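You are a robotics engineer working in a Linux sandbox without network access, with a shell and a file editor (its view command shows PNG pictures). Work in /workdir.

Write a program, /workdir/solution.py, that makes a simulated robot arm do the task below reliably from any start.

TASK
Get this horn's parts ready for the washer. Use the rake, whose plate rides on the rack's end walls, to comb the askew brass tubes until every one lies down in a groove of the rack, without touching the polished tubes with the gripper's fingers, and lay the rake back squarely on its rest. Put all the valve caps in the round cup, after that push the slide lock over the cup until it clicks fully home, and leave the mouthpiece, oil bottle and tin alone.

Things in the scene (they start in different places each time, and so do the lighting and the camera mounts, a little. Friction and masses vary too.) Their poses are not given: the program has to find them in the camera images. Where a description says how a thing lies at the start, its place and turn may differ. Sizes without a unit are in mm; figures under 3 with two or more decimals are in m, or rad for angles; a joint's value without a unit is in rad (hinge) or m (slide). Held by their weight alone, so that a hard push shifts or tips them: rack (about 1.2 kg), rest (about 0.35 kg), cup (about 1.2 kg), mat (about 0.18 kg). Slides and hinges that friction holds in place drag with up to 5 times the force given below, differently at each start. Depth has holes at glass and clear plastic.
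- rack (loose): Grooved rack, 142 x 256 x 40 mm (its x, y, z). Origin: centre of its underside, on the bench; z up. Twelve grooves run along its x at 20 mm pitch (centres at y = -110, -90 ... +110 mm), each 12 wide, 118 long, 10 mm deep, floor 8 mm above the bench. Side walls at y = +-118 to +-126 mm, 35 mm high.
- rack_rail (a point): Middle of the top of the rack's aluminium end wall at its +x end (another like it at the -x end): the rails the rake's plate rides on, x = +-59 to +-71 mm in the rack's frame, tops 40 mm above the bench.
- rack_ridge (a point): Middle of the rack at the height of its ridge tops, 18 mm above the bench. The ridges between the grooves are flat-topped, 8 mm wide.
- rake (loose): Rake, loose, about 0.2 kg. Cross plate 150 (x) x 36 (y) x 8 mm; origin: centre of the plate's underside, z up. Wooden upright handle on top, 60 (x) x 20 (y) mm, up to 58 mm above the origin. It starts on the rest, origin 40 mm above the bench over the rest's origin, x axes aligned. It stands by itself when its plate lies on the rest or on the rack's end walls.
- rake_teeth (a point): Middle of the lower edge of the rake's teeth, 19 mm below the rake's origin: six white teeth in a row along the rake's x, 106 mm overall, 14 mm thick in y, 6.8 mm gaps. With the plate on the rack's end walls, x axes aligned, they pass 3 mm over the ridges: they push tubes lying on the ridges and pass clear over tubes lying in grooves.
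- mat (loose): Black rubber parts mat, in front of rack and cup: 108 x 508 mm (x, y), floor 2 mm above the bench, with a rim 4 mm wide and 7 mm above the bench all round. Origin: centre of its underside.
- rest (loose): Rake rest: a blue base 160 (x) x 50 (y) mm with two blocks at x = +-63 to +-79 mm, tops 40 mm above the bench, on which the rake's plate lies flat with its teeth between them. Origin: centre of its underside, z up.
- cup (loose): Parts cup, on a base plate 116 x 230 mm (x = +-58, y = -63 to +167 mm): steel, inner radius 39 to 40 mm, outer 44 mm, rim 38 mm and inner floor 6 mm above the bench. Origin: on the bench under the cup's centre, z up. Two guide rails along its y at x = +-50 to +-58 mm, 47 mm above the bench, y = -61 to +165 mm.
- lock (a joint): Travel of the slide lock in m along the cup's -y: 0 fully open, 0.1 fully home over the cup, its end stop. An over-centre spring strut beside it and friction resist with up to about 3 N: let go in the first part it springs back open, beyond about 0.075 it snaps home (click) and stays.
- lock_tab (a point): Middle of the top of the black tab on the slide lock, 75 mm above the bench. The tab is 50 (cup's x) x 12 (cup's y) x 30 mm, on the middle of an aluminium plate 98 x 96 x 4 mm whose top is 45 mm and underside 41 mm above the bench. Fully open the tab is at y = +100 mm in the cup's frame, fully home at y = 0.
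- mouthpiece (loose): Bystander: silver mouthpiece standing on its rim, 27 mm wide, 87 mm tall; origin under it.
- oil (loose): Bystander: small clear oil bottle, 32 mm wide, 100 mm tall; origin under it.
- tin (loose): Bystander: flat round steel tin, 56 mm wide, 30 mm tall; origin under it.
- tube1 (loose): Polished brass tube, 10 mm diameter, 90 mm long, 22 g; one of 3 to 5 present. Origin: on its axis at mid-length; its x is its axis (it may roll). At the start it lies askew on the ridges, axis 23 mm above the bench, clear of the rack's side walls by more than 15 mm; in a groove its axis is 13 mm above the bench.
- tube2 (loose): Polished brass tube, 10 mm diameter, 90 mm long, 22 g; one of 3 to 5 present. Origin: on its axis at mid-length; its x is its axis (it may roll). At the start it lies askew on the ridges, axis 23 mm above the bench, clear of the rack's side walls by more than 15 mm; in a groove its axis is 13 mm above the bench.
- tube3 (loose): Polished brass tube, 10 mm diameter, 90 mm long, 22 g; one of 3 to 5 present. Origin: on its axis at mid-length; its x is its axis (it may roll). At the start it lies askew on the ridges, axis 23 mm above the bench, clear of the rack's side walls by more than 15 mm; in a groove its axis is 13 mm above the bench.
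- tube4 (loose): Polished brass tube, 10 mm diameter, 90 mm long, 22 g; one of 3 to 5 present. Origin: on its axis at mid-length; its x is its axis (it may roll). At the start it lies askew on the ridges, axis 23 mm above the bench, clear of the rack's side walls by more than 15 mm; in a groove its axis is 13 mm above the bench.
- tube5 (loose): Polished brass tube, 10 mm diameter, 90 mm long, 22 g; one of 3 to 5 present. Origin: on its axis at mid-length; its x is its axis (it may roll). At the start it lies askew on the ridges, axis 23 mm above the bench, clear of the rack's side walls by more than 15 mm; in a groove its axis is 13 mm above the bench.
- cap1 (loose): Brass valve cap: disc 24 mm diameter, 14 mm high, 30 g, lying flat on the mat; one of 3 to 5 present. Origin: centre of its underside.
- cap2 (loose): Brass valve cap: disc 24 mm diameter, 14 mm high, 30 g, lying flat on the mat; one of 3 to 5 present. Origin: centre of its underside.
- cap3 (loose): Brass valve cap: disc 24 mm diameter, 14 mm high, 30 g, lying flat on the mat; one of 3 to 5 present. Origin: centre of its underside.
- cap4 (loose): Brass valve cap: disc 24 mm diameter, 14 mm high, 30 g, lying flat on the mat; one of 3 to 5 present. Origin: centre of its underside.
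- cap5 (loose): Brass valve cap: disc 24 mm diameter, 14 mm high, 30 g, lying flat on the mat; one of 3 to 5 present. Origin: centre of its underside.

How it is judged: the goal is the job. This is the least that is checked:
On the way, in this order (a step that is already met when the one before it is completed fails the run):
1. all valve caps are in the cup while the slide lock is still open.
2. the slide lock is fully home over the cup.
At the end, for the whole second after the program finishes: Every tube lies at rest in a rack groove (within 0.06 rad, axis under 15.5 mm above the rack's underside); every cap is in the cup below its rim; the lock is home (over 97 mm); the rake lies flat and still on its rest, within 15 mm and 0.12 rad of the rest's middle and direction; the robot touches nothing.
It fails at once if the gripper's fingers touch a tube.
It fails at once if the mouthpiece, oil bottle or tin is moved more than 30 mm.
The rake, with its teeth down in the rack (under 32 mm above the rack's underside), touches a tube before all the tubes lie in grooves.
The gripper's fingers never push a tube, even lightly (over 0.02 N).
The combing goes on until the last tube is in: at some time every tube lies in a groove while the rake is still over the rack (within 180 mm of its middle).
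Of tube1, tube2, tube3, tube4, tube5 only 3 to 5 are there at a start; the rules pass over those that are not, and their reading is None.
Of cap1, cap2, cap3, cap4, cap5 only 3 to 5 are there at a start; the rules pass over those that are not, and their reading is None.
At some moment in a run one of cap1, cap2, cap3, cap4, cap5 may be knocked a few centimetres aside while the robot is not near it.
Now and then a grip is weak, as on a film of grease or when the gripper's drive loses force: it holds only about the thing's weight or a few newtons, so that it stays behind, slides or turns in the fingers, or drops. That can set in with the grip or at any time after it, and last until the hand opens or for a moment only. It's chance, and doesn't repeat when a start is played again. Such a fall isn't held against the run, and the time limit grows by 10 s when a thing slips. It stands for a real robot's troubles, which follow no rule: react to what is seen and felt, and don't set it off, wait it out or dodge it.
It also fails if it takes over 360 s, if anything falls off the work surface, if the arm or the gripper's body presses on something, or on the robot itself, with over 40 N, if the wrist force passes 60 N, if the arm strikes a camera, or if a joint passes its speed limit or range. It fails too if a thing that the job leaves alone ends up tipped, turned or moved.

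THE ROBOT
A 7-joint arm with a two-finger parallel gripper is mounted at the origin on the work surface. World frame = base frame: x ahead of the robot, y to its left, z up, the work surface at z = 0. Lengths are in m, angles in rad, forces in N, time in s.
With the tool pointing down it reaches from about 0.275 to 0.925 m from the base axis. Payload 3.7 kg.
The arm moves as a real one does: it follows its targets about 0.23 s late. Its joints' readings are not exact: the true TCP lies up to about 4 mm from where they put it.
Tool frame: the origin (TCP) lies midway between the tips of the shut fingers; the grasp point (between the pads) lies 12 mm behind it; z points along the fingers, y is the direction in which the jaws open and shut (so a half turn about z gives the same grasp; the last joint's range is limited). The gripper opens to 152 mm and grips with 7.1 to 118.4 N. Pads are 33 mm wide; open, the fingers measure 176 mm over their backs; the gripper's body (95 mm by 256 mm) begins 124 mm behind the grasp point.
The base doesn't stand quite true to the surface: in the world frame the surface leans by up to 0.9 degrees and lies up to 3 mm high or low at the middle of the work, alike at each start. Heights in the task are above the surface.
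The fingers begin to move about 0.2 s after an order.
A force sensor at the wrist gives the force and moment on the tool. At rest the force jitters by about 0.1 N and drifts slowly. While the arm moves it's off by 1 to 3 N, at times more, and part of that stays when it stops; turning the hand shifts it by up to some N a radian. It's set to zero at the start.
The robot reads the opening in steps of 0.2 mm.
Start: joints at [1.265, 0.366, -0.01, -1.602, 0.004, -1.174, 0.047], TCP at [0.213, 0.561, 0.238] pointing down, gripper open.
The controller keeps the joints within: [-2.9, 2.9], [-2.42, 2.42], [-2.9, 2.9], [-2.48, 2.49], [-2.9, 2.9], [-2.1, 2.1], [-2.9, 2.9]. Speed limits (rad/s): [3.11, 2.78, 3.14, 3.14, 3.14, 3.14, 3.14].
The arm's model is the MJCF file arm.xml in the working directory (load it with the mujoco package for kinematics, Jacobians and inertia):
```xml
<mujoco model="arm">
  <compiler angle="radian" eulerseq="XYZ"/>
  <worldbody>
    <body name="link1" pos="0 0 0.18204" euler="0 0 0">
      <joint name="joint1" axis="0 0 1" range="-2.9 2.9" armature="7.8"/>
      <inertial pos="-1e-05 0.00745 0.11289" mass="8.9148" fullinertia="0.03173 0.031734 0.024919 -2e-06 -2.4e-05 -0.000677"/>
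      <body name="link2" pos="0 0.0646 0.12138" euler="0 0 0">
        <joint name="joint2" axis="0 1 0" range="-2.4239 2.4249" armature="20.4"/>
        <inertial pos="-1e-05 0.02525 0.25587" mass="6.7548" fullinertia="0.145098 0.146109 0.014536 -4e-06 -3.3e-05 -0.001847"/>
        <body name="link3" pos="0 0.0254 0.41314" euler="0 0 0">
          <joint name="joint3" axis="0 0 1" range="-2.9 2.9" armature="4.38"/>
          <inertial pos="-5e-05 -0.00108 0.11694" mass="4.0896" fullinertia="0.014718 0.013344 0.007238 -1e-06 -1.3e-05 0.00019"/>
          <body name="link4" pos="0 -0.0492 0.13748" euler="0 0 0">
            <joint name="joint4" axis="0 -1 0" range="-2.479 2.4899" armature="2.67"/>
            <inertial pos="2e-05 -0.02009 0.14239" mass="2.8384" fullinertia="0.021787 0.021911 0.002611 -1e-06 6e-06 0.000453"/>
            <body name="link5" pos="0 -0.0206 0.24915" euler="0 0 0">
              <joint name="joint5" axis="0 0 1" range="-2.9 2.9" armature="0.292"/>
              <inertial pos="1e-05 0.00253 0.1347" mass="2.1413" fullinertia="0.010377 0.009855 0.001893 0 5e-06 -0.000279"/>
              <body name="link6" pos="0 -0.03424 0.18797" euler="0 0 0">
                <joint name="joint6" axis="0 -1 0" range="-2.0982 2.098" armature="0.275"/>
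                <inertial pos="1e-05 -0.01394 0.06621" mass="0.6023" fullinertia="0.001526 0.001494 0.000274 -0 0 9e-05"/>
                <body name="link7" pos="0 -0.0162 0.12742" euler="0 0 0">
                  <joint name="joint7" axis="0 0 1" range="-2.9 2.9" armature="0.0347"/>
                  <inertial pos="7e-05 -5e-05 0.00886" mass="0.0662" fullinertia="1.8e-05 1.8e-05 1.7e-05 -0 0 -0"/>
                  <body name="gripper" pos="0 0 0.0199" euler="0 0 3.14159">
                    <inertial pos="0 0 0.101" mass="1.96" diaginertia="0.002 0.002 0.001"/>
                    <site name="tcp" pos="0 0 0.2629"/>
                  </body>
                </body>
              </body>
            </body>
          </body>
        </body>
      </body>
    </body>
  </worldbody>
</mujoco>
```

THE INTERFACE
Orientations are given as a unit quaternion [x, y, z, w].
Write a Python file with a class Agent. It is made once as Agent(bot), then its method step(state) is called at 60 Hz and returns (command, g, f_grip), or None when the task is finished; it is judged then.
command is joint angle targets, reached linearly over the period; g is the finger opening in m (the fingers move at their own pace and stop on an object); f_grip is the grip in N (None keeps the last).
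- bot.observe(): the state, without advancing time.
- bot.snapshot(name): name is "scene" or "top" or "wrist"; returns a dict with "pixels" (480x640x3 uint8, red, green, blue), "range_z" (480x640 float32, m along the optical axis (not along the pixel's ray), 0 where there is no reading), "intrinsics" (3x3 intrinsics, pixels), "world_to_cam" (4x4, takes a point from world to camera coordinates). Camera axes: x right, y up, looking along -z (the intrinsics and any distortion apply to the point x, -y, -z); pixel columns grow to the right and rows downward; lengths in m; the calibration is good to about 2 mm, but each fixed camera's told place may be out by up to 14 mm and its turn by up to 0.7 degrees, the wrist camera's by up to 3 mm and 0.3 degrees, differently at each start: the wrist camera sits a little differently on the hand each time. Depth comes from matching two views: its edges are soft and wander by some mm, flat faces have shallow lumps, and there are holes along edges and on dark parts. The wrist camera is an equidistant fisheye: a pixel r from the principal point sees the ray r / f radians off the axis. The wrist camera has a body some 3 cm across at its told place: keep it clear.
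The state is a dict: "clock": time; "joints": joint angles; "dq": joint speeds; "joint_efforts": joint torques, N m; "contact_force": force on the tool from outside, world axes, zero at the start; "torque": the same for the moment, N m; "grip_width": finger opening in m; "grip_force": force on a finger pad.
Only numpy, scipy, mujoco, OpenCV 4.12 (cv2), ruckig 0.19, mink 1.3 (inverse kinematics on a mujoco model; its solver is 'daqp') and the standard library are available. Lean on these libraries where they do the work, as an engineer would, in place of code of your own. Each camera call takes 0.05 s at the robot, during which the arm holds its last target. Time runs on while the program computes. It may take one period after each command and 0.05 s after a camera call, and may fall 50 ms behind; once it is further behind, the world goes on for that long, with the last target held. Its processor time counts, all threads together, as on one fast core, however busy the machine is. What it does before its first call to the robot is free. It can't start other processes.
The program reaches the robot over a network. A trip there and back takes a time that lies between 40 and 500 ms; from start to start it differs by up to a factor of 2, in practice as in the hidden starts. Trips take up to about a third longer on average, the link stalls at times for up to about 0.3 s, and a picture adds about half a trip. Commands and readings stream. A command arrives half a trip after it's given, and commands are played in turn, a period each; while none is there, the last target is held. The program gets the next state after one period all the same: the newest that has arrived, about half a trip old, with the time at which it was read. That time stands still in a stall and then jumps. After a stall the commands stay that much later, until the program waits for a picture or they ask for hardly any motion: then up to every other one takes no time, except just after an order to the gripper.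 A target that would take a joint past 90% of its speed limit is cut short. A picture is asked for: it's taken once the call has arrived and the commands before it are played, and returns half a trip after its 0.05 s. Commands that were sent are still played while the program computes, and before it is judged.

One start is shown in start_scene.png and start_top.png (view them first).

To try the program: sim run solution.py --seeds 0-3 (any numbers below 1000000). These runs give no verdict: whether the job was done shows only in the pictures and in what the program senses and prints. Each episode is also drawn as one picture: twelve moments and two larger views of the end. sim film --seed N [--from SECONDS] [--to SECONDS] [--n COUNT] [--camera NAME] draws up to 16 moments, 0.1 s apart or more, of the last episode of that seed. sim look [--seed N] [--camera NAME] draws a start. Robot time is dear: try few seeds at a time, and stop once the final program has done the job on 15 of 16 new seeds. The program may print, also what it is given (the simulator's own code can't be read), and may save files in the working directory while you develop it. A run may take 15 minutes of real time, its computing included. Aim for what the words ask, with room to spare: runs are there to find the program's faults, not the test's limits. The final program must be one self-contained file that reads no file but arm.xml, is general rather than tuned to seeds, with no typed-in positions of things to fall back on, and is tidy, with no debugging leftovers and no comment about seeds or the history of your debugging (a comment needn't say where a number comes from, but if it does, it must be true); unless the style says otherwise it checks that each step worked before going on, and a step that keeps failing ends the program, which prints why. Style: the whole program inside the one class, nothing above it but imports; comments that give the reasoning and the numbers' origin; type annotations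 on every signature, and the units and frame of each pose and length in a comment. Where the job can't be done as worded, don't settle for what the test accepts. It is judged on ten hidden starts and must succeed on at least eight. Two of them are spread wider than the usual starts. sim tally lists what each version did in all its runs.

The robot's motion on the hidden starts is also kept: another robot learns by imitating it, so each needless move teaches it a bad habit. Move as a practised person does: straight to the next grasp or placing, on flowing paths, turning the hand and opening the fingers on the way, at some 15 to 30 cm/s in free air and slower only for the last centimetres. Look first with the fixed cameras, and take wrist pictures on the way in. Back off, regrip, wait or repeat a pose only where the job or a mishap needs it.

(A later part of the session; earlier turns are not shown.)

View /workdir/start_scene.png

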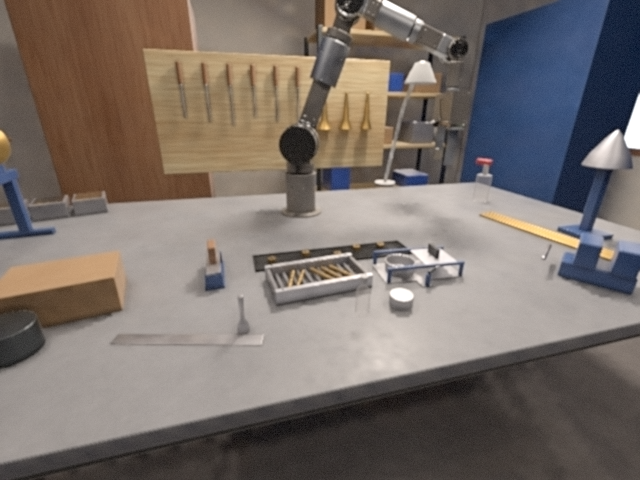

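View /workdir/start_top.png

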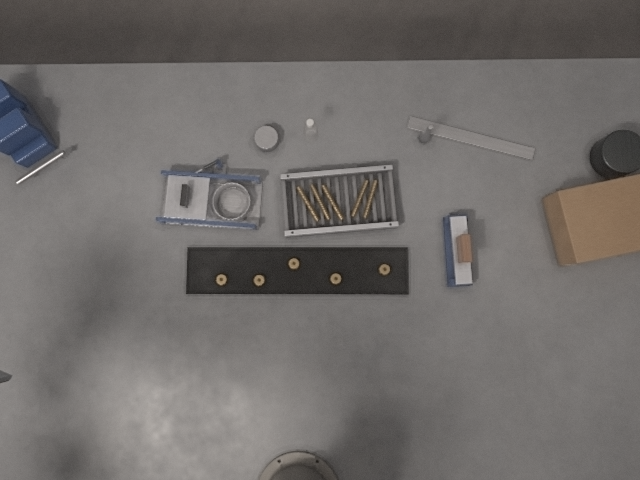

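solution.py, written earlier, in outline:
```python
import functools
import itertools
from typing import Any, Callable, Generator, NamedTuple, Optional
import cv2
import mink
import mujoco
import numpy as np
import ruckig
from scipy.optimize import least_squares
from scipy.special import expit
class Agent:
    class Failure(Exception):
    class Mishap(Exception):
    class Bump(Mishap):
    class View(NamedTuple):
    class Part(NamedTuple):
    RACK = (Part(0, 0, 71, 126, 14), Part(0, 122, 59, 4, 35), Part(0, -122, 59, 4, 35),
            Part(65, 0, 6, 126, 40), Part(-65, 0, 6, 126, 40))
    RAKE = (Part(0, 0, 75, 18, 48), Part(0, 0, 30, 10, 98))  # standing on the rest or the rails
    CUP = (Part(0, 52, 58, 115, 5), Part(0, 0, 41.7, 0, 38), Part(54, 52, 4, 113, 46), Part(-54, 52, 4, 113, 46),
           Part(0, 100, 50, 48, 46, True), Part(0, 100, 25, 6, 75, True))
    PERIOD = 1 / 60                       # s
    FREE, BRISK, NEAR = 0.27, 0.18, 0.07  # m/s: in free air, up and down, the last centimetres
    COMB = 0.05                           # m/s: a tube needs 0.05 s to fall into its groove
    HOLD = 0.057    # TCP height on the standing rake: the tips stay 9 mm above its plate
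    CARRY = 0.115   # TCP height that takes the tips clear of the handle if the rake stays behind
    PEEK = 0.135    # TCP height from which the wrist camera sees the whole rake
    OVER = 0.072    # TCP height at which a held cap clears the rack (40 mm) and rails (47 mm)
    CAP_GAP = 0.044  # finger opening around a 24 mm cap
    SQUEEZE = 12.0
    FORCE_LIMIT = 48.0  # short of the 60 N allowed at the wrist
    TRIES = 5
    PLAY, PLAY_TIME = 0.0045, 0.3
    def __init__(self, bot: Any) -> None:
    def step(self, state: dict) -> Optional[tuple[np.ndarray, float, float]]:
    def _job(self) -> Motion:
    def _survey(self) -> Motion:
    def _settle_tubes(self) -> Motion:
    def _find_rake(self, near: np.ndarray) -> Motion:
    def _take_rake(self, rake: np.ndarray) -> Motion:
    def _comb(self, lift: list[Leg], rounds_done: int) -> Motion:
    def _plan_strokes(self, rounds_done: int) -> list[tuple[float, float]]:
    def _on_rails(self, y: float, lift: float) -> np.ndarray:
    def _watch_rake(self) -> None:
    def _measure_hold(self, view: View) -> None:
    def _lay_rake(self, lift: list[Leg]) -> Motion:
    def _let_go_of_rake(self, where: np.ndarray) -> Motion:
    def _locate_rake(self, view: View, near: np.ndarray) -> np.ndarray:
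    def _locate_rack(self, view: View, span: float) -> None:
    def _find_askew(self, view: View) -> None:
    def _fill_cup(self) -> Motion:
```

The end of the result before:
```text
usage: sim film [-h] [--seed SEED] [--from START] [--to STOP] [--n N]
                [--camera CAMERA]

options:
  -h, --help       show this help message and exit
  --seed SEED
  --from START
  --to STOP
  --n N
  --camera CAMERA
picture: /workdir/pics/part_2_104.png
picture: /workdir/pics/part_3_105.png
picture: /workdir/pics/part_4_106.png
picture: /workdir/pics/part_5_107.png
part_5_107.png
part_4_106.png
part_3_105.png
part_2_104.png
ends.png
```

```bash
cd /workdir && python -c "
import cv2,numpy as np
out=[]
for f in ['part_2_104','part_3_105','part_4_106','part_5_107']:
    im=cv2.imread(f'pics/{f}.png'); print(im.shape)
    h,w=im.shape[:2]
    a,b=im[:,:w//2],im[:,w//2:]
    ga,gb=[cv2.cvtColor(x,cv2.COLOR_BGR2GRAY) for x in (a,b)]
    c=np.dstack([ga,ga,gb])
    H,W=c.shape[:2]
    c=c[int(.22*H):int(.78*H),int(.15*W):int(.75*W)]
    out.append(cv2.resize(c,(800,560),interpolation=cv2.INTER_CUBIC))
cv2.imwrite('pics/a.png',np.vstack([np.hstack(out[:2]),np.hstack(out[2:])]))
"
```

View /workdir/pics/a.png

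```text
(450, 1200, 3)
(450, 1200, 3)
(450, 1200, 3)
(450, 1200, 3)
```

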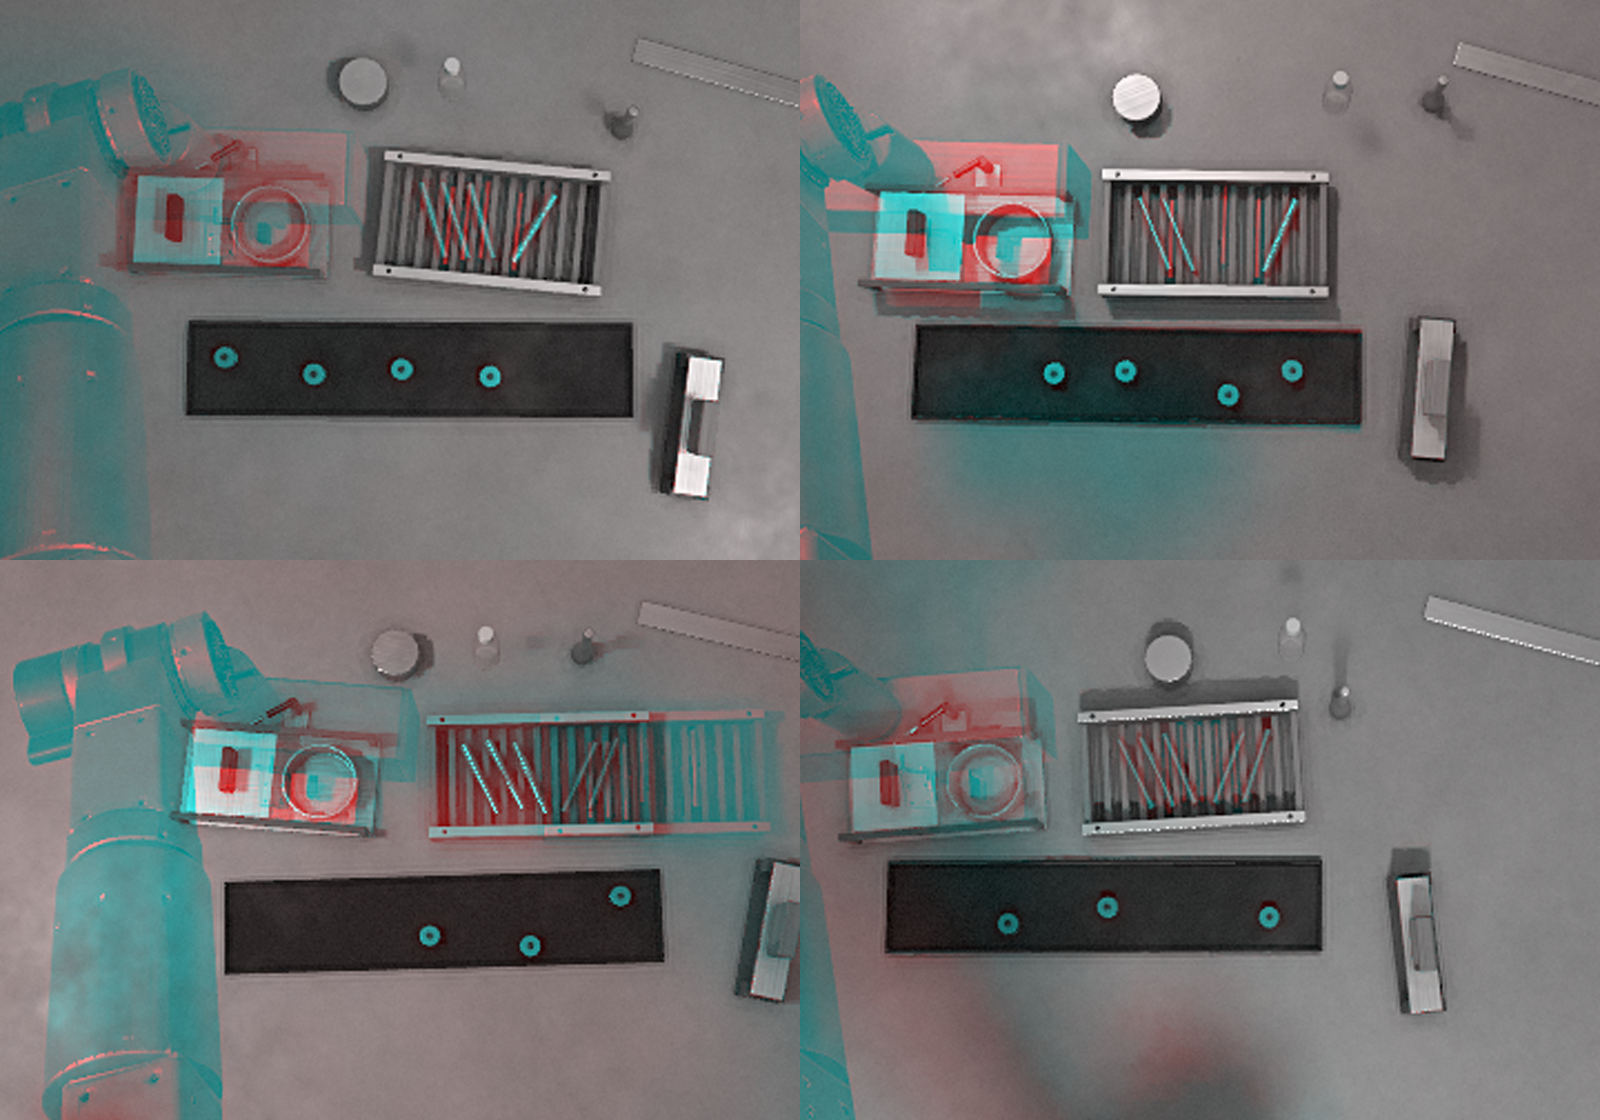

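```bash
cd /workdir && sim film --seed 106 --from 10 --to 25 --n 16 --camera wrist; cat devtail.py; cat show.py; cat ed.py
```

```text
picture: /workdir/pics/part_6_106.png


import pickle, os, time
np.set_printoptions(precision=4, suppress=True, linewidth=200)
_A = Agent
class _Bot:
    def __init__(s, b, a): s.b, s.a = b, a
    def observe(s): return s.b.observe()
    def snapshot(s, n):
        t = s.b.snapshot(n); s.a.shots.append((n, t if len(s.a.shots) < 22 else None, dict(s.a.state), s.a.pose.copy())); return t
class Agent(_A):
    def __init__(s, bot):
        s.shots = []; s.log = []
        super().__init__(_Bot(bot, s))
    def P(s, *a): print(f"[{s.state['clock']:.1f}]", *a)
    def _find_askew(s, v):
        super()._find_askew(v); s.P('rack', s.rack, 'askew', len(s.askew), np.percentile(s.askew[:,1],[0,100]).round(3) if len(s.askew) else '', 'hold', round(s.hold,4), 'trim', round(s.trim,4), 'sc', s.sc)
    def _search(s, *a, **k):
        r = super()._search(*a, **k); s.sc = round(r[0], 2); return r
    def _locate_rake(s, v, n):
        r = super()._locate_rake(v, n); s.P('rake', r, s.sc); return r
    def _locate_cup(s, v):
        super()._locate_cup(v); x, y = s._within(s.cup, v.points); h = np.sort(v.height[v.brass & (np.hypot(x, y) < .035) & (v.height < .05)])
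        s.P('cup', s.cup, 'cupped', s._find_caps(v)[1], s.cupped, '/', s.cap_count, 'top', h[-20].round(4) if len(h) > 20 else 0)
    def _locate_lock(s, v):
        r = super()._locate_lock(v); s.P('lock', s.cup, round(r, 4)); return r
    def step(s, st):
        try: r = super().step(st)
        except Exception:
            import traceback; print(traceback.format_exc()); r = None
        s.log.append(np.r_[st['clock'], s.pose, s._tool_pose(), st['contact_force'], st['torque'], s.opening, st['grip_width'], st["grip_force"], s.target.q, st['joints'], st['joint_efforts']])
        if r is None:
            k = f'{int(time.time()*1000)%100000000}'
            pickle.dump((s.shots, np.array(s.log), {n: getattr(s, n, None) for n in ('rack', 'cup', 'rest', 'eye_shift', 'eye_place')}), open(f'data/{k}.pkl', 'wb')); print('saved', k)
        return r
import pickle,sys,cv2,numpy as np
from solution import Agent
shots,L,X=pickle.load(open(f'data/{sys.argv[1]}.pkl','rb'))
ims=[]
for i,(n,t,st,p) in enumerate(shots):
    if i<2 or t is None: continue
    im=t['pixels'][20:350,:,::-1].copy();cv2.putText(im,f"{i} t={st['clock']:.1f}",(5,20),0,.6,(0,255,255),2);ims.append(im)
while len(ims)%3: ims.append(ims[0]*0)
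cv2.imwrite('pics/a.png',np.vstack([np.hstack(ims[i:i+3]) for i in range(0,len(ims),3)]))
# plot
t=L[:,0];W=1900;t0=float(sys.argv[2]) if len(sys.argv)>2 else 0;t1=float(sys.argv[3]) if len(sys.argv)>3 else t[-1]
def panel(ys,lo,hi,name,step):
    im=np.full((230,W,3),255,np.uint8);X=lambda t:((t-t0)/(t1-t0)*(W-1)).astype(int);Y=lambda y:np.int32((hi-y)/(hi-lo)*229)
    for s in np.arange(int(t0),t1): cv2.line(im,(X(s),0),(X(s),229),(225,225,225));cv2.putText(im,str(int(s)),(X(s),225),0,.35,(0,0,0))
    for y in np.arange(lo,hi,step): cv2.line(im,(0,Y(y)),(W,Y(y)),(225,225,225) if y else (120,120,120));cv2.putText(im,str(y),(0,Y(y)),0,.35,(0,0,0))
    for y,c in zip(ys,[(0,0,255),(0,160,0),(255,0,0),(0,0,0)]): cv2.polylines(im,[np.c_[X(t),Y(y)].astype(np.int32)],False,c)
    cv2.putText(im,name,(40,12),0,.5,(0,0,0));cv2.line(im,(0,0),(W,0),(0,0,0));return im
sp=np.r_[0,np.linalg.norm(np.diff(L[:,1:4],axis=0),axis=1)*6000]
cv2.imwrite('pics/b.png',np.vstack([panel([L[:,3]*1e3,L[:,7]*1e3],0,140,'z',20),panel(list((L[:,5:8]-L[:,1:4]).T*1e3),-8,8,'err',2),panel(list(L[:,9:12].T),-20,40,'F',10),panel([L[:,15]*1e3,L[:,16]*1e3,L[:,17],sp],0,70,'grip/speed',10)]))
class Ed:
    def __init__(s): s.t=open('/workdir/solution.py').read()
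    def r(s,a,b):
        assert s.t.count(a)==1,(s.t.count(a),a); s.t=s.t.replace(a,b)
    def between(s,a,b,new):
        i=s.t.index(a);j=s.t.index(b,i);s.t=s.t[:i]+new+s.t[j:]
    def w(s): open('/workdir/solution.py','w').write(s.t)
```

View /workdir/pics/part_6_106.png

```bash
cd /workdir && cat > ovl.py <<'E'
import cv2,numpy as np,sys,subprocess
out=[]
for s in sys.argv[1:]:
    f=subprocess.run(f'sim film --seed {s} --n 2 --camera top',shell=True,capture_output=True,text=True).stdout.split()[-1]
    im=cv2.imread(f); h,w=im.shape[:2]
    ga,gb=[cv2.cvtColor(x,cv2.COLOR_BGR2GRAY) for x in (im[:,:w//2],im[:,w//2:])]
    c=np.dstack([ga,ga,gb]); H,W=c.shape[:2]
    c=cv2.resize(c[int(.22*H):int(.78*H),int(.15*W):int(.75*W)],(800,560),interpolation=cv2.INTER_CUBIC)
    cv2.putText(c,s,(5,25),0,0.9,(0,255,255),2); out.append(c)
while len(out)%2: out.append(out[0]*0)
cv2.imwrite('pics/ovl.png',np.vstack([np.hstack(out[i:i+2]) for i in range(0,len(out),2)]))
E
python ovl.py 100 101 102 103
```

View /workdir/pics/ovl.png

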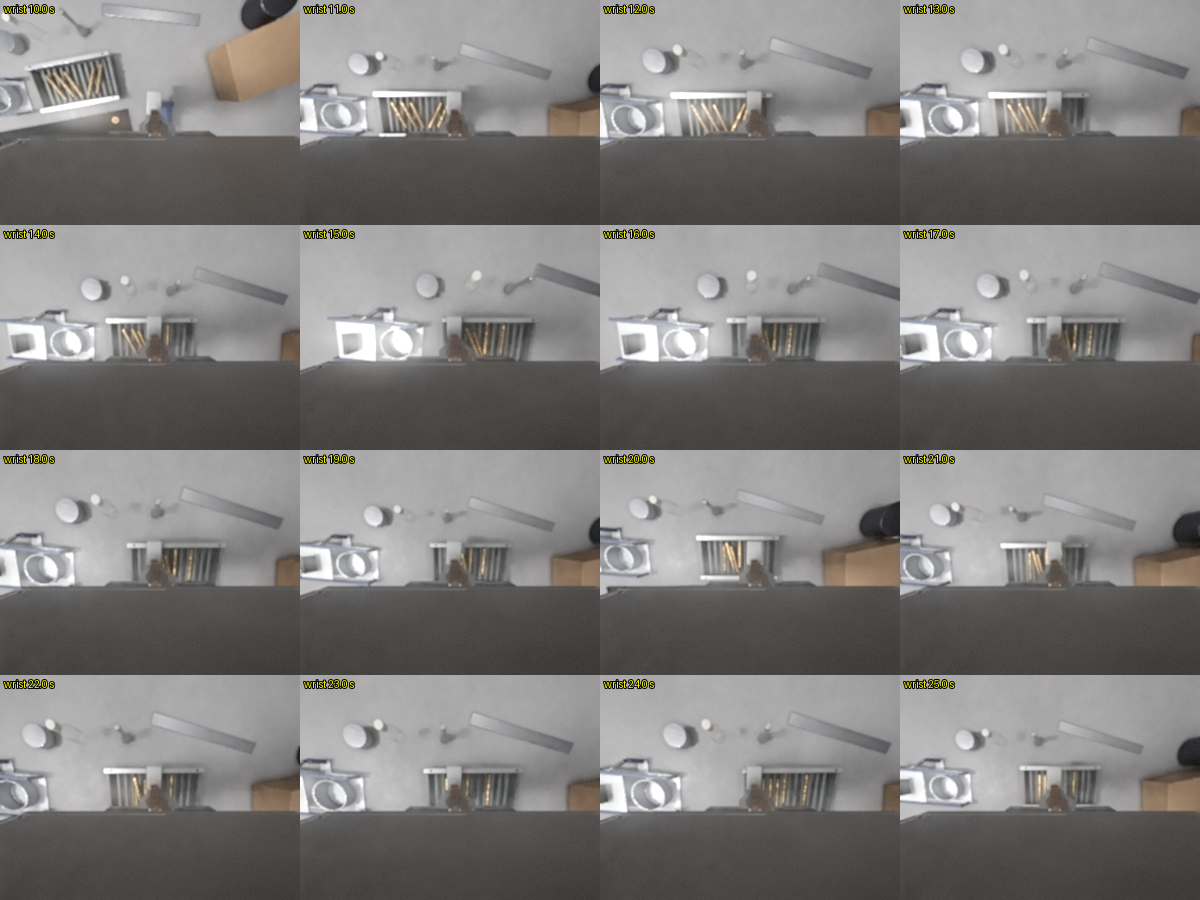

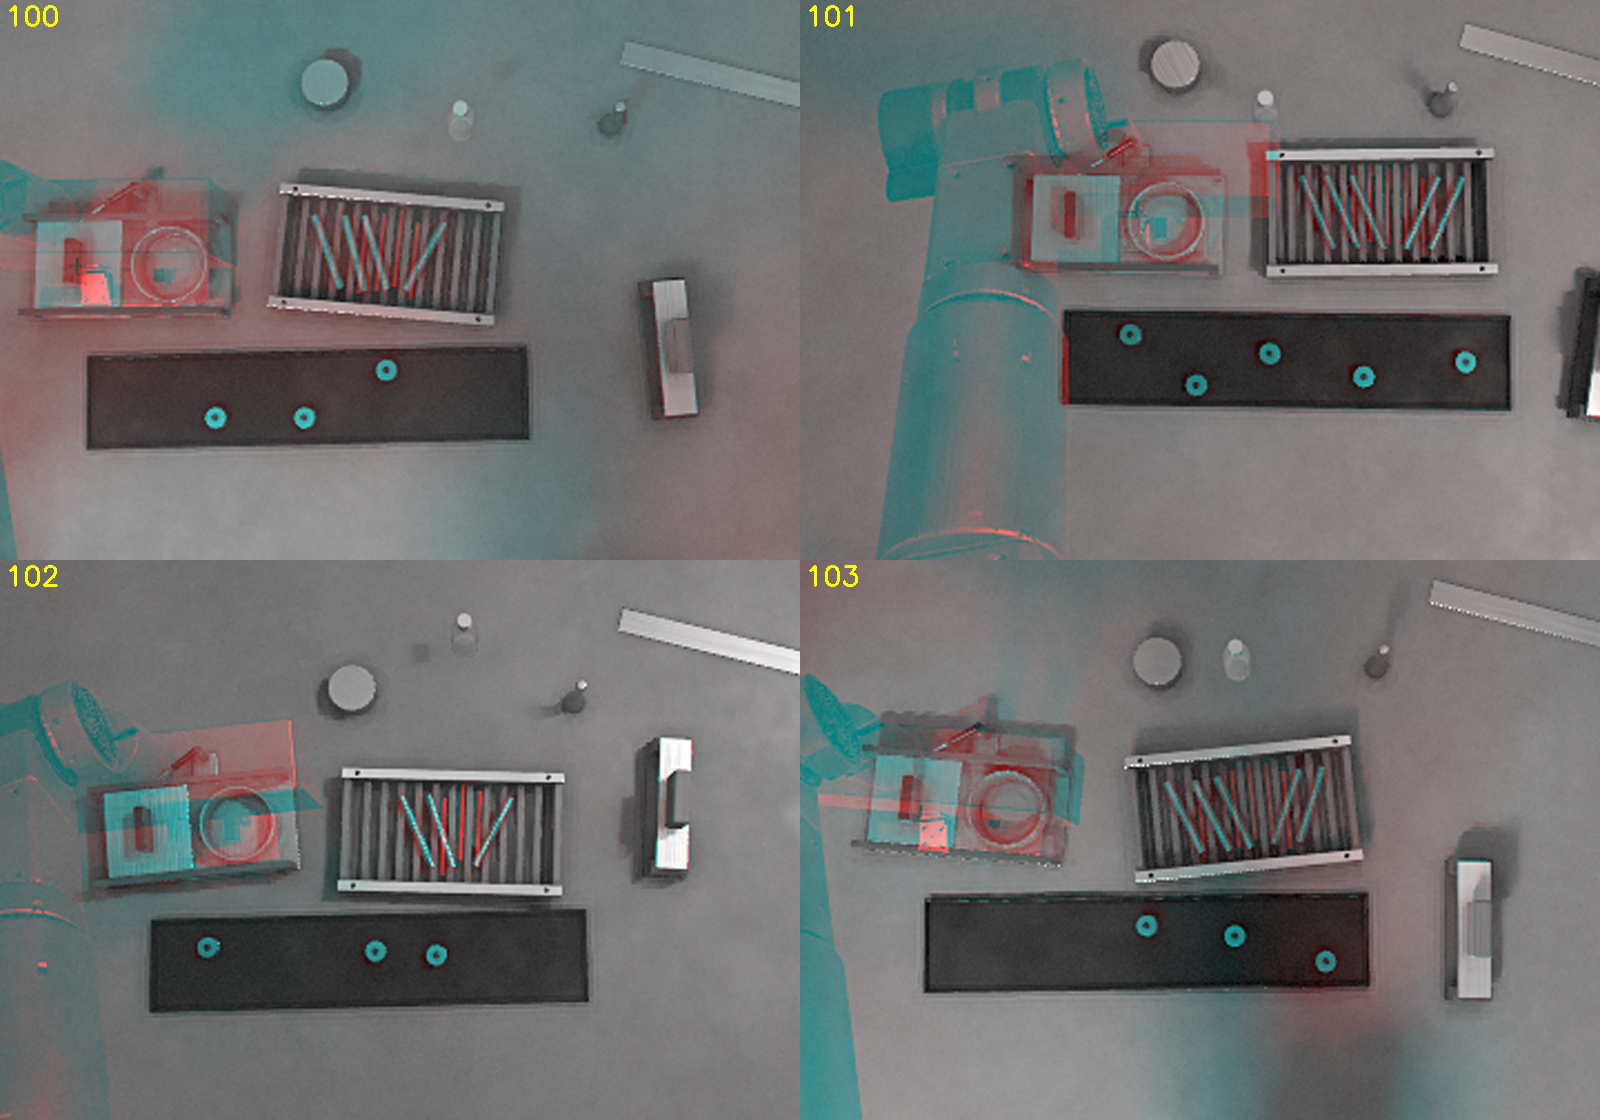

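```bash
cd /workdir && sim film --seed 106 --from 14.8 --to 17.0 --n 12 --camera wrist; cp solution.py sol_v14.py; ls -lt data | head -30
```

```text
picture: /workdir/pics/part_11_106.png
total 816792
-rw-r--r-- 1 agent agent 39897883 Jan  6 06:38 17527488.pkl
-rw-r--r-- 1 agent agent 48709336 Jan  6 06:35 17343717.pkl
-rw-r--r-- 1 agent agent 39639547 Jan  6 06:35 17300041.pkl
-rw-r--r-- 1 agent agent 13255103 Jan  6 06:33 17205931.pkl
-rw-r--r-- 1 agent agent 48389440 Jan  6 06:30 17045422.pkl
-rw-r--r-- 1 agent agent 37584037 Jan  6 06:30 17030555.pkl
-rw-r--r-- 1 agent agent 35400339 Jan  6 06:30 17027237.pkl
-rw-r--r-- 1 agent agent 42042849 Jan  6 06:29 16956065.pkl
-rw-r--r-- 1 agent agent 39806735 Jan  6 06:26 16795916.pkl
-rw-r--r-- 1 agent agent 26492075 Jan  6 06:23 16614044.pkl
-rw-r--r-- 1 agent agent 67108864 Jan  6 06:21 16508468.pkl
-rw-r--r-- 1 agent agent 42006033 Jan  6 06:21 16494514.pkl
-rw-r--r-- 1 agent agent 39755879 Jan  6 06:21 16480137.pkl
-rw-r--r-- 1 agent agent 42045345 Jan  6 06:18 16339800.pkl
-rw-r--r-- 1 agent agent 28822101 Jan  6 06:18 16315780.pkl
-rw-r--r-- 1 agent agent 37773421 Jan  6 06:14 16091975.pkl
-rw-r--r-- 1 agent agent 39903767 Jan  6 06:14 16072484.pkl
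-rw-r--r-- 1 agent agent 35543859 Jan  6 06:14 16070114.pkl
-rw-r--r-- 1 agent agent 24082721 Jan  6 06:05 15506429.pkl
-rw-r--r-- 1 agent agent 26151521 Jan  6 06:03 15380460.pkl
-rw-r--r-- 1 agent agent 21602693 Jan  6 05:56 r7.pkl
-rw-r--r-- 1 agent agent 21599669 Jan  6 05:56 r6.pkl
-rw-r--r-- 1 agent agent  6453054 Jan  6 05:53 s5.pkl
-rw-r--r-- 1 agent agent  6453054 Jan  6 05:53 s4.pkl
-rw-r--r-- 1 agent agent  6453054 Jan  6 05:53 s3.pkl
-rw-r--r-- 1 agent agent  6453054 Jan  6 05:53 s2.pkl
-rw-r--r-- 1 agent agent  6453054 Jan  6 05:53 s1.pkl
-rw-r--r-- 1 agent agent  6453054 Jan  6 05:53 s0.pkl
```

View /workdir/pics/part_11_106.png

```bash
cd /workdir && for t in 15.2 15.6 16.0 16.4 17.2 19.9; do sim film --seed 106 --from $t --to $(python -c "print($t+0.2)") --n 2 --camera wrist; done > fl.txt; python -c "
import cv2,numpy as np
o=[]
for l in open('fl.txt'):
    im=cv2.imread(l.split()[-1]); 
    for k in (0,1):
        o.append(cv2.resize(im[160:280,600*k+250:600*k+450],None,fx=2.4,fy=2.4,interpolation=cv2.INTER_CUBIC))
cv2.imwrite('pics/a.png',np.vstack([np.hstack(o[i:i+4]) for i in range(0,12,4)]))
"; cat solution.py devtail.py > dev.py; sim run dev.py --seeds 106
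```

View /workdir/pics/a.png

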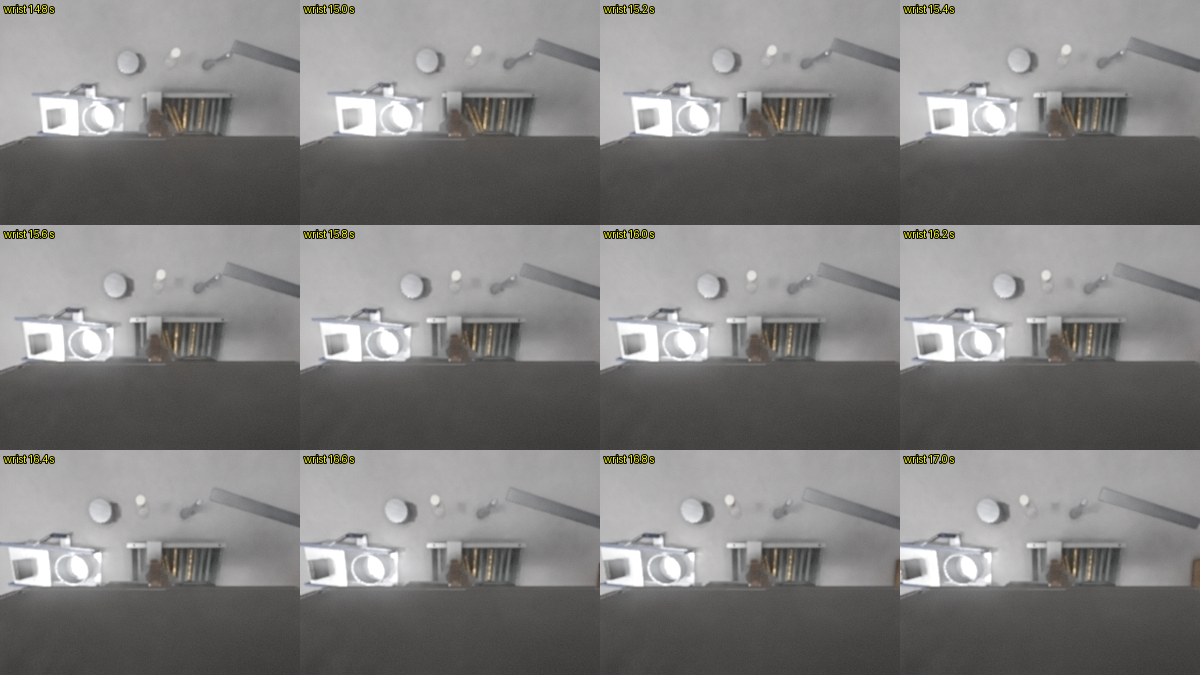

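```text
seed 106: ran (60.42 s, 0.85 s of it while the program computed)
  peaks (forces smoothed over 0.04 s; joint_speed as a share of its limit): {'wrist_N': 26.61, 'joint_speed': 0.53}
  printed:
    [5.1] rack [ 0.6438 -0.1298 -0.0005 -0.0196] askew 3271 [-0.093  0.09 ] hold 0.057 trim 0.0 sc 0.84
    [7.2] rake [ 0.456  -0.3896 -0.0017 -0.2473] 0.93
    Rake: it slipped from the fingers; taking it again.
    [12.1] rake [ 0.4545 -0.388  -0.0019 -0.2512] 0.94
    [24.9] rack [ 0.6452 -0.1256 -0.0004 -0.0188] askew 0  hold 0.0561 trim 0.0001 sc 0.86
    [27.5] rake [ 0.4559 -0.3887 -0.002  -0.2455] 0.81
    [34.2] cup [ 0.6439  0.1236  0.0012 -0.1137] cupped 0 0 / 3 top 0
    [41.7] cup [ 0.6441  0.1227  0.0014 -0.1223] cupped 1 1 / 3 top 0.0213
    [49.7] cup [ 0.6442  0.1228  0.0012 -0.1231] cupped 2 2 / 3 top 0.0306
    [53.5] cup [ 0.6434  0.1246  0.0008 -0.1216] cupped 3 3 / 3 top 0.0307
    [58.7] lock [ 0.6445  0.1254  0.0012 -0.1219] 0.1012
    Done: tubes in their grooves, rake on its rest, caps in the cup, lock home.
    saved 18016498
seed 106 drawn, picture: /workdir/pics/film_39_106.png
1 run
```

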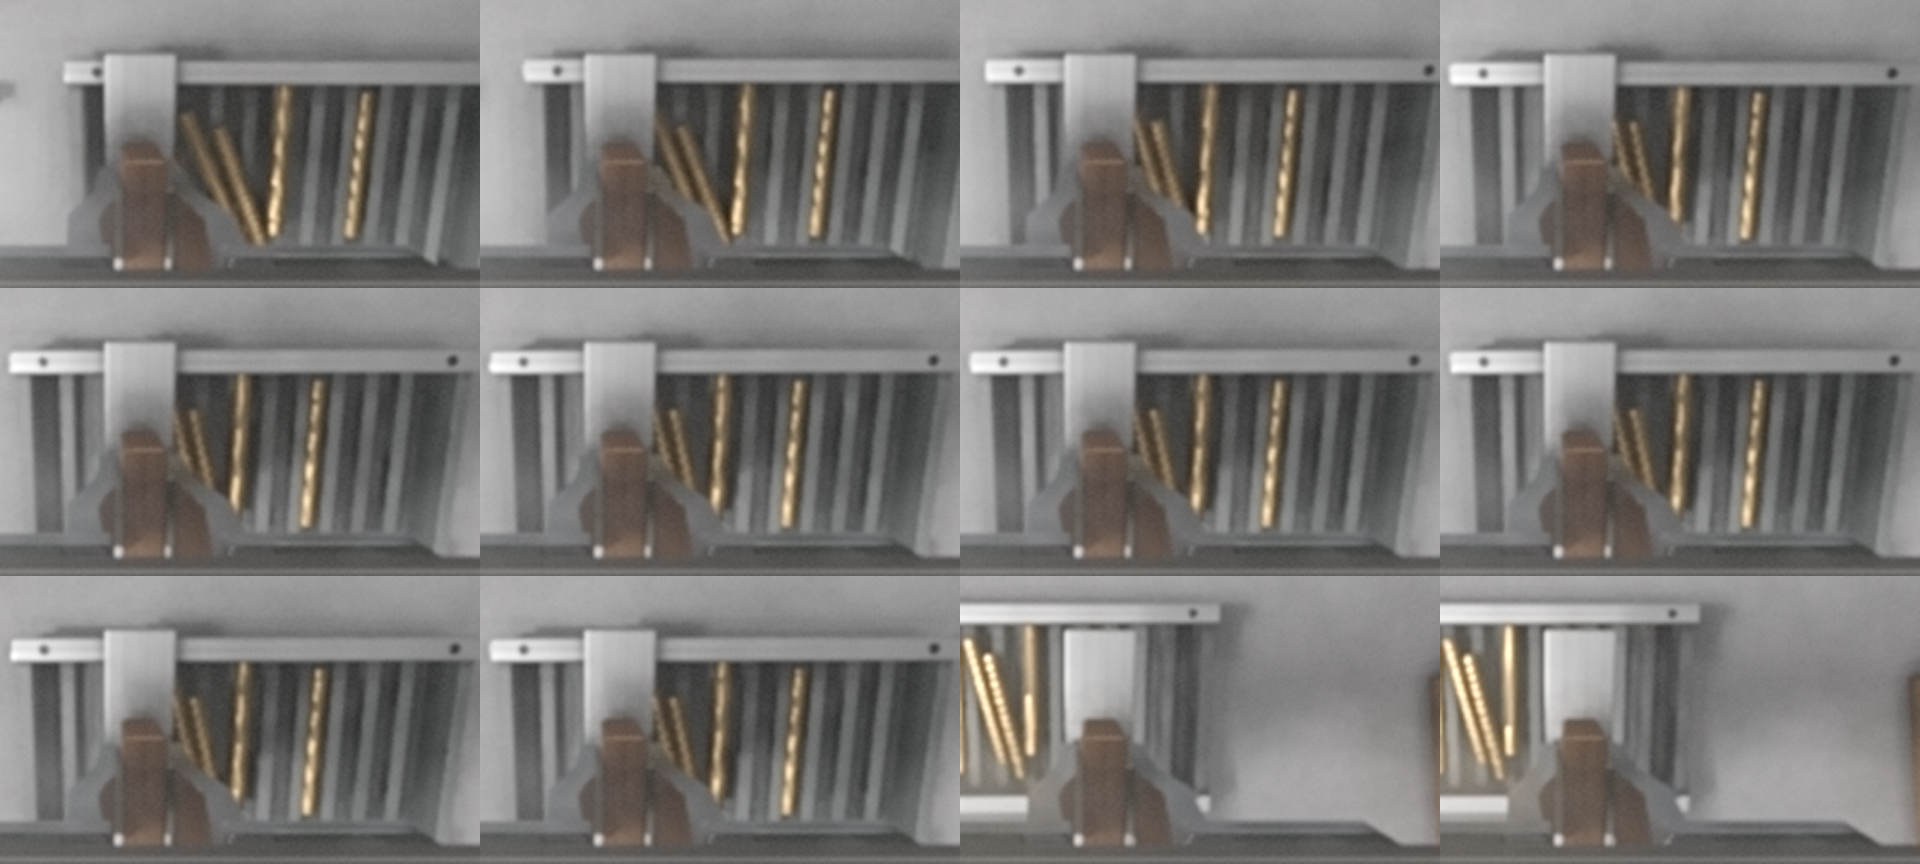

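```bash
cd /workdir && cat > strokes.py <<'E'
import pickle,sys,cv2,numpy as np
from solution import Agent
rows=[]
for k in sys.argv[1:]:
    try: shots,L,X=pickle.load(open(f'data/{k}.pkl','rb'))
    except Exception as e: print(k,e); continue
    r=X['rack']; x,y=Agent._within(r,L[:,5:7])
    on=(abs(x)<.012)&(abs(y)<.13)&(L[:,7]-r[2]<.085)&(L[:,16]>.015)&(L[:,16]<.023)
    i=np.flatnonzero(on)
    if not len(i): continue
    i0=i[0]; sl=slice(i0,i0+int(60*float(9)))
    c,s=np.cos(r[3]),np.sin(r[3]); fy=c*L[:,10]-s*L[:,9]; mx=c*L[:,12]+s*L[:,13]
    W=900;im=np.full((260,W,3),255,np.uint8);n=len(L[sl]);XX=(np.arange(n)/540*W).astype(int);Y=lambda v:np.int32(130-v*12)
    for v in range(-10,11,2): cv2.line(im,(0,Y(v)),(W,Y(v)),(225,225,225) if v else (100,100,100));cv2.putText(im,str(v),(0,Y(v)),0,.35,(0,0,0))
    for v,col in ((fy[sl],(0,0,255)),(L[sl,11]/2,(255,0,0)),(y[sl]*80,(0,160,0)),((L[sl,7]-r[2]-.057)*300,(0,0,0)),(L[sl,14]*40,(255,0,255))):
        cv2.polylines(im,[np.c_[XX,Y(v)].astype(np.int32)],False,col)
    cv2.putText(im,k,(40,12),0,.5,(0,0,0));cv2.rectangle(im,(0,0),(W,260),(0,0,0));rows.append(im)
while len(rows)%2: rows.append(rows[0]*0)
cv2.imwrite('pics/b.png',np.vstack([np.hstack(rows[i:i+2]) for i in range(0,len(rows),2)]))
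E
python strokes.py 18016498 17527488 17343717 17300041 17045422 17030555 17027237 16956065 16795916 16494514 16480137 16339800
```

View /workdir/pics/b.png

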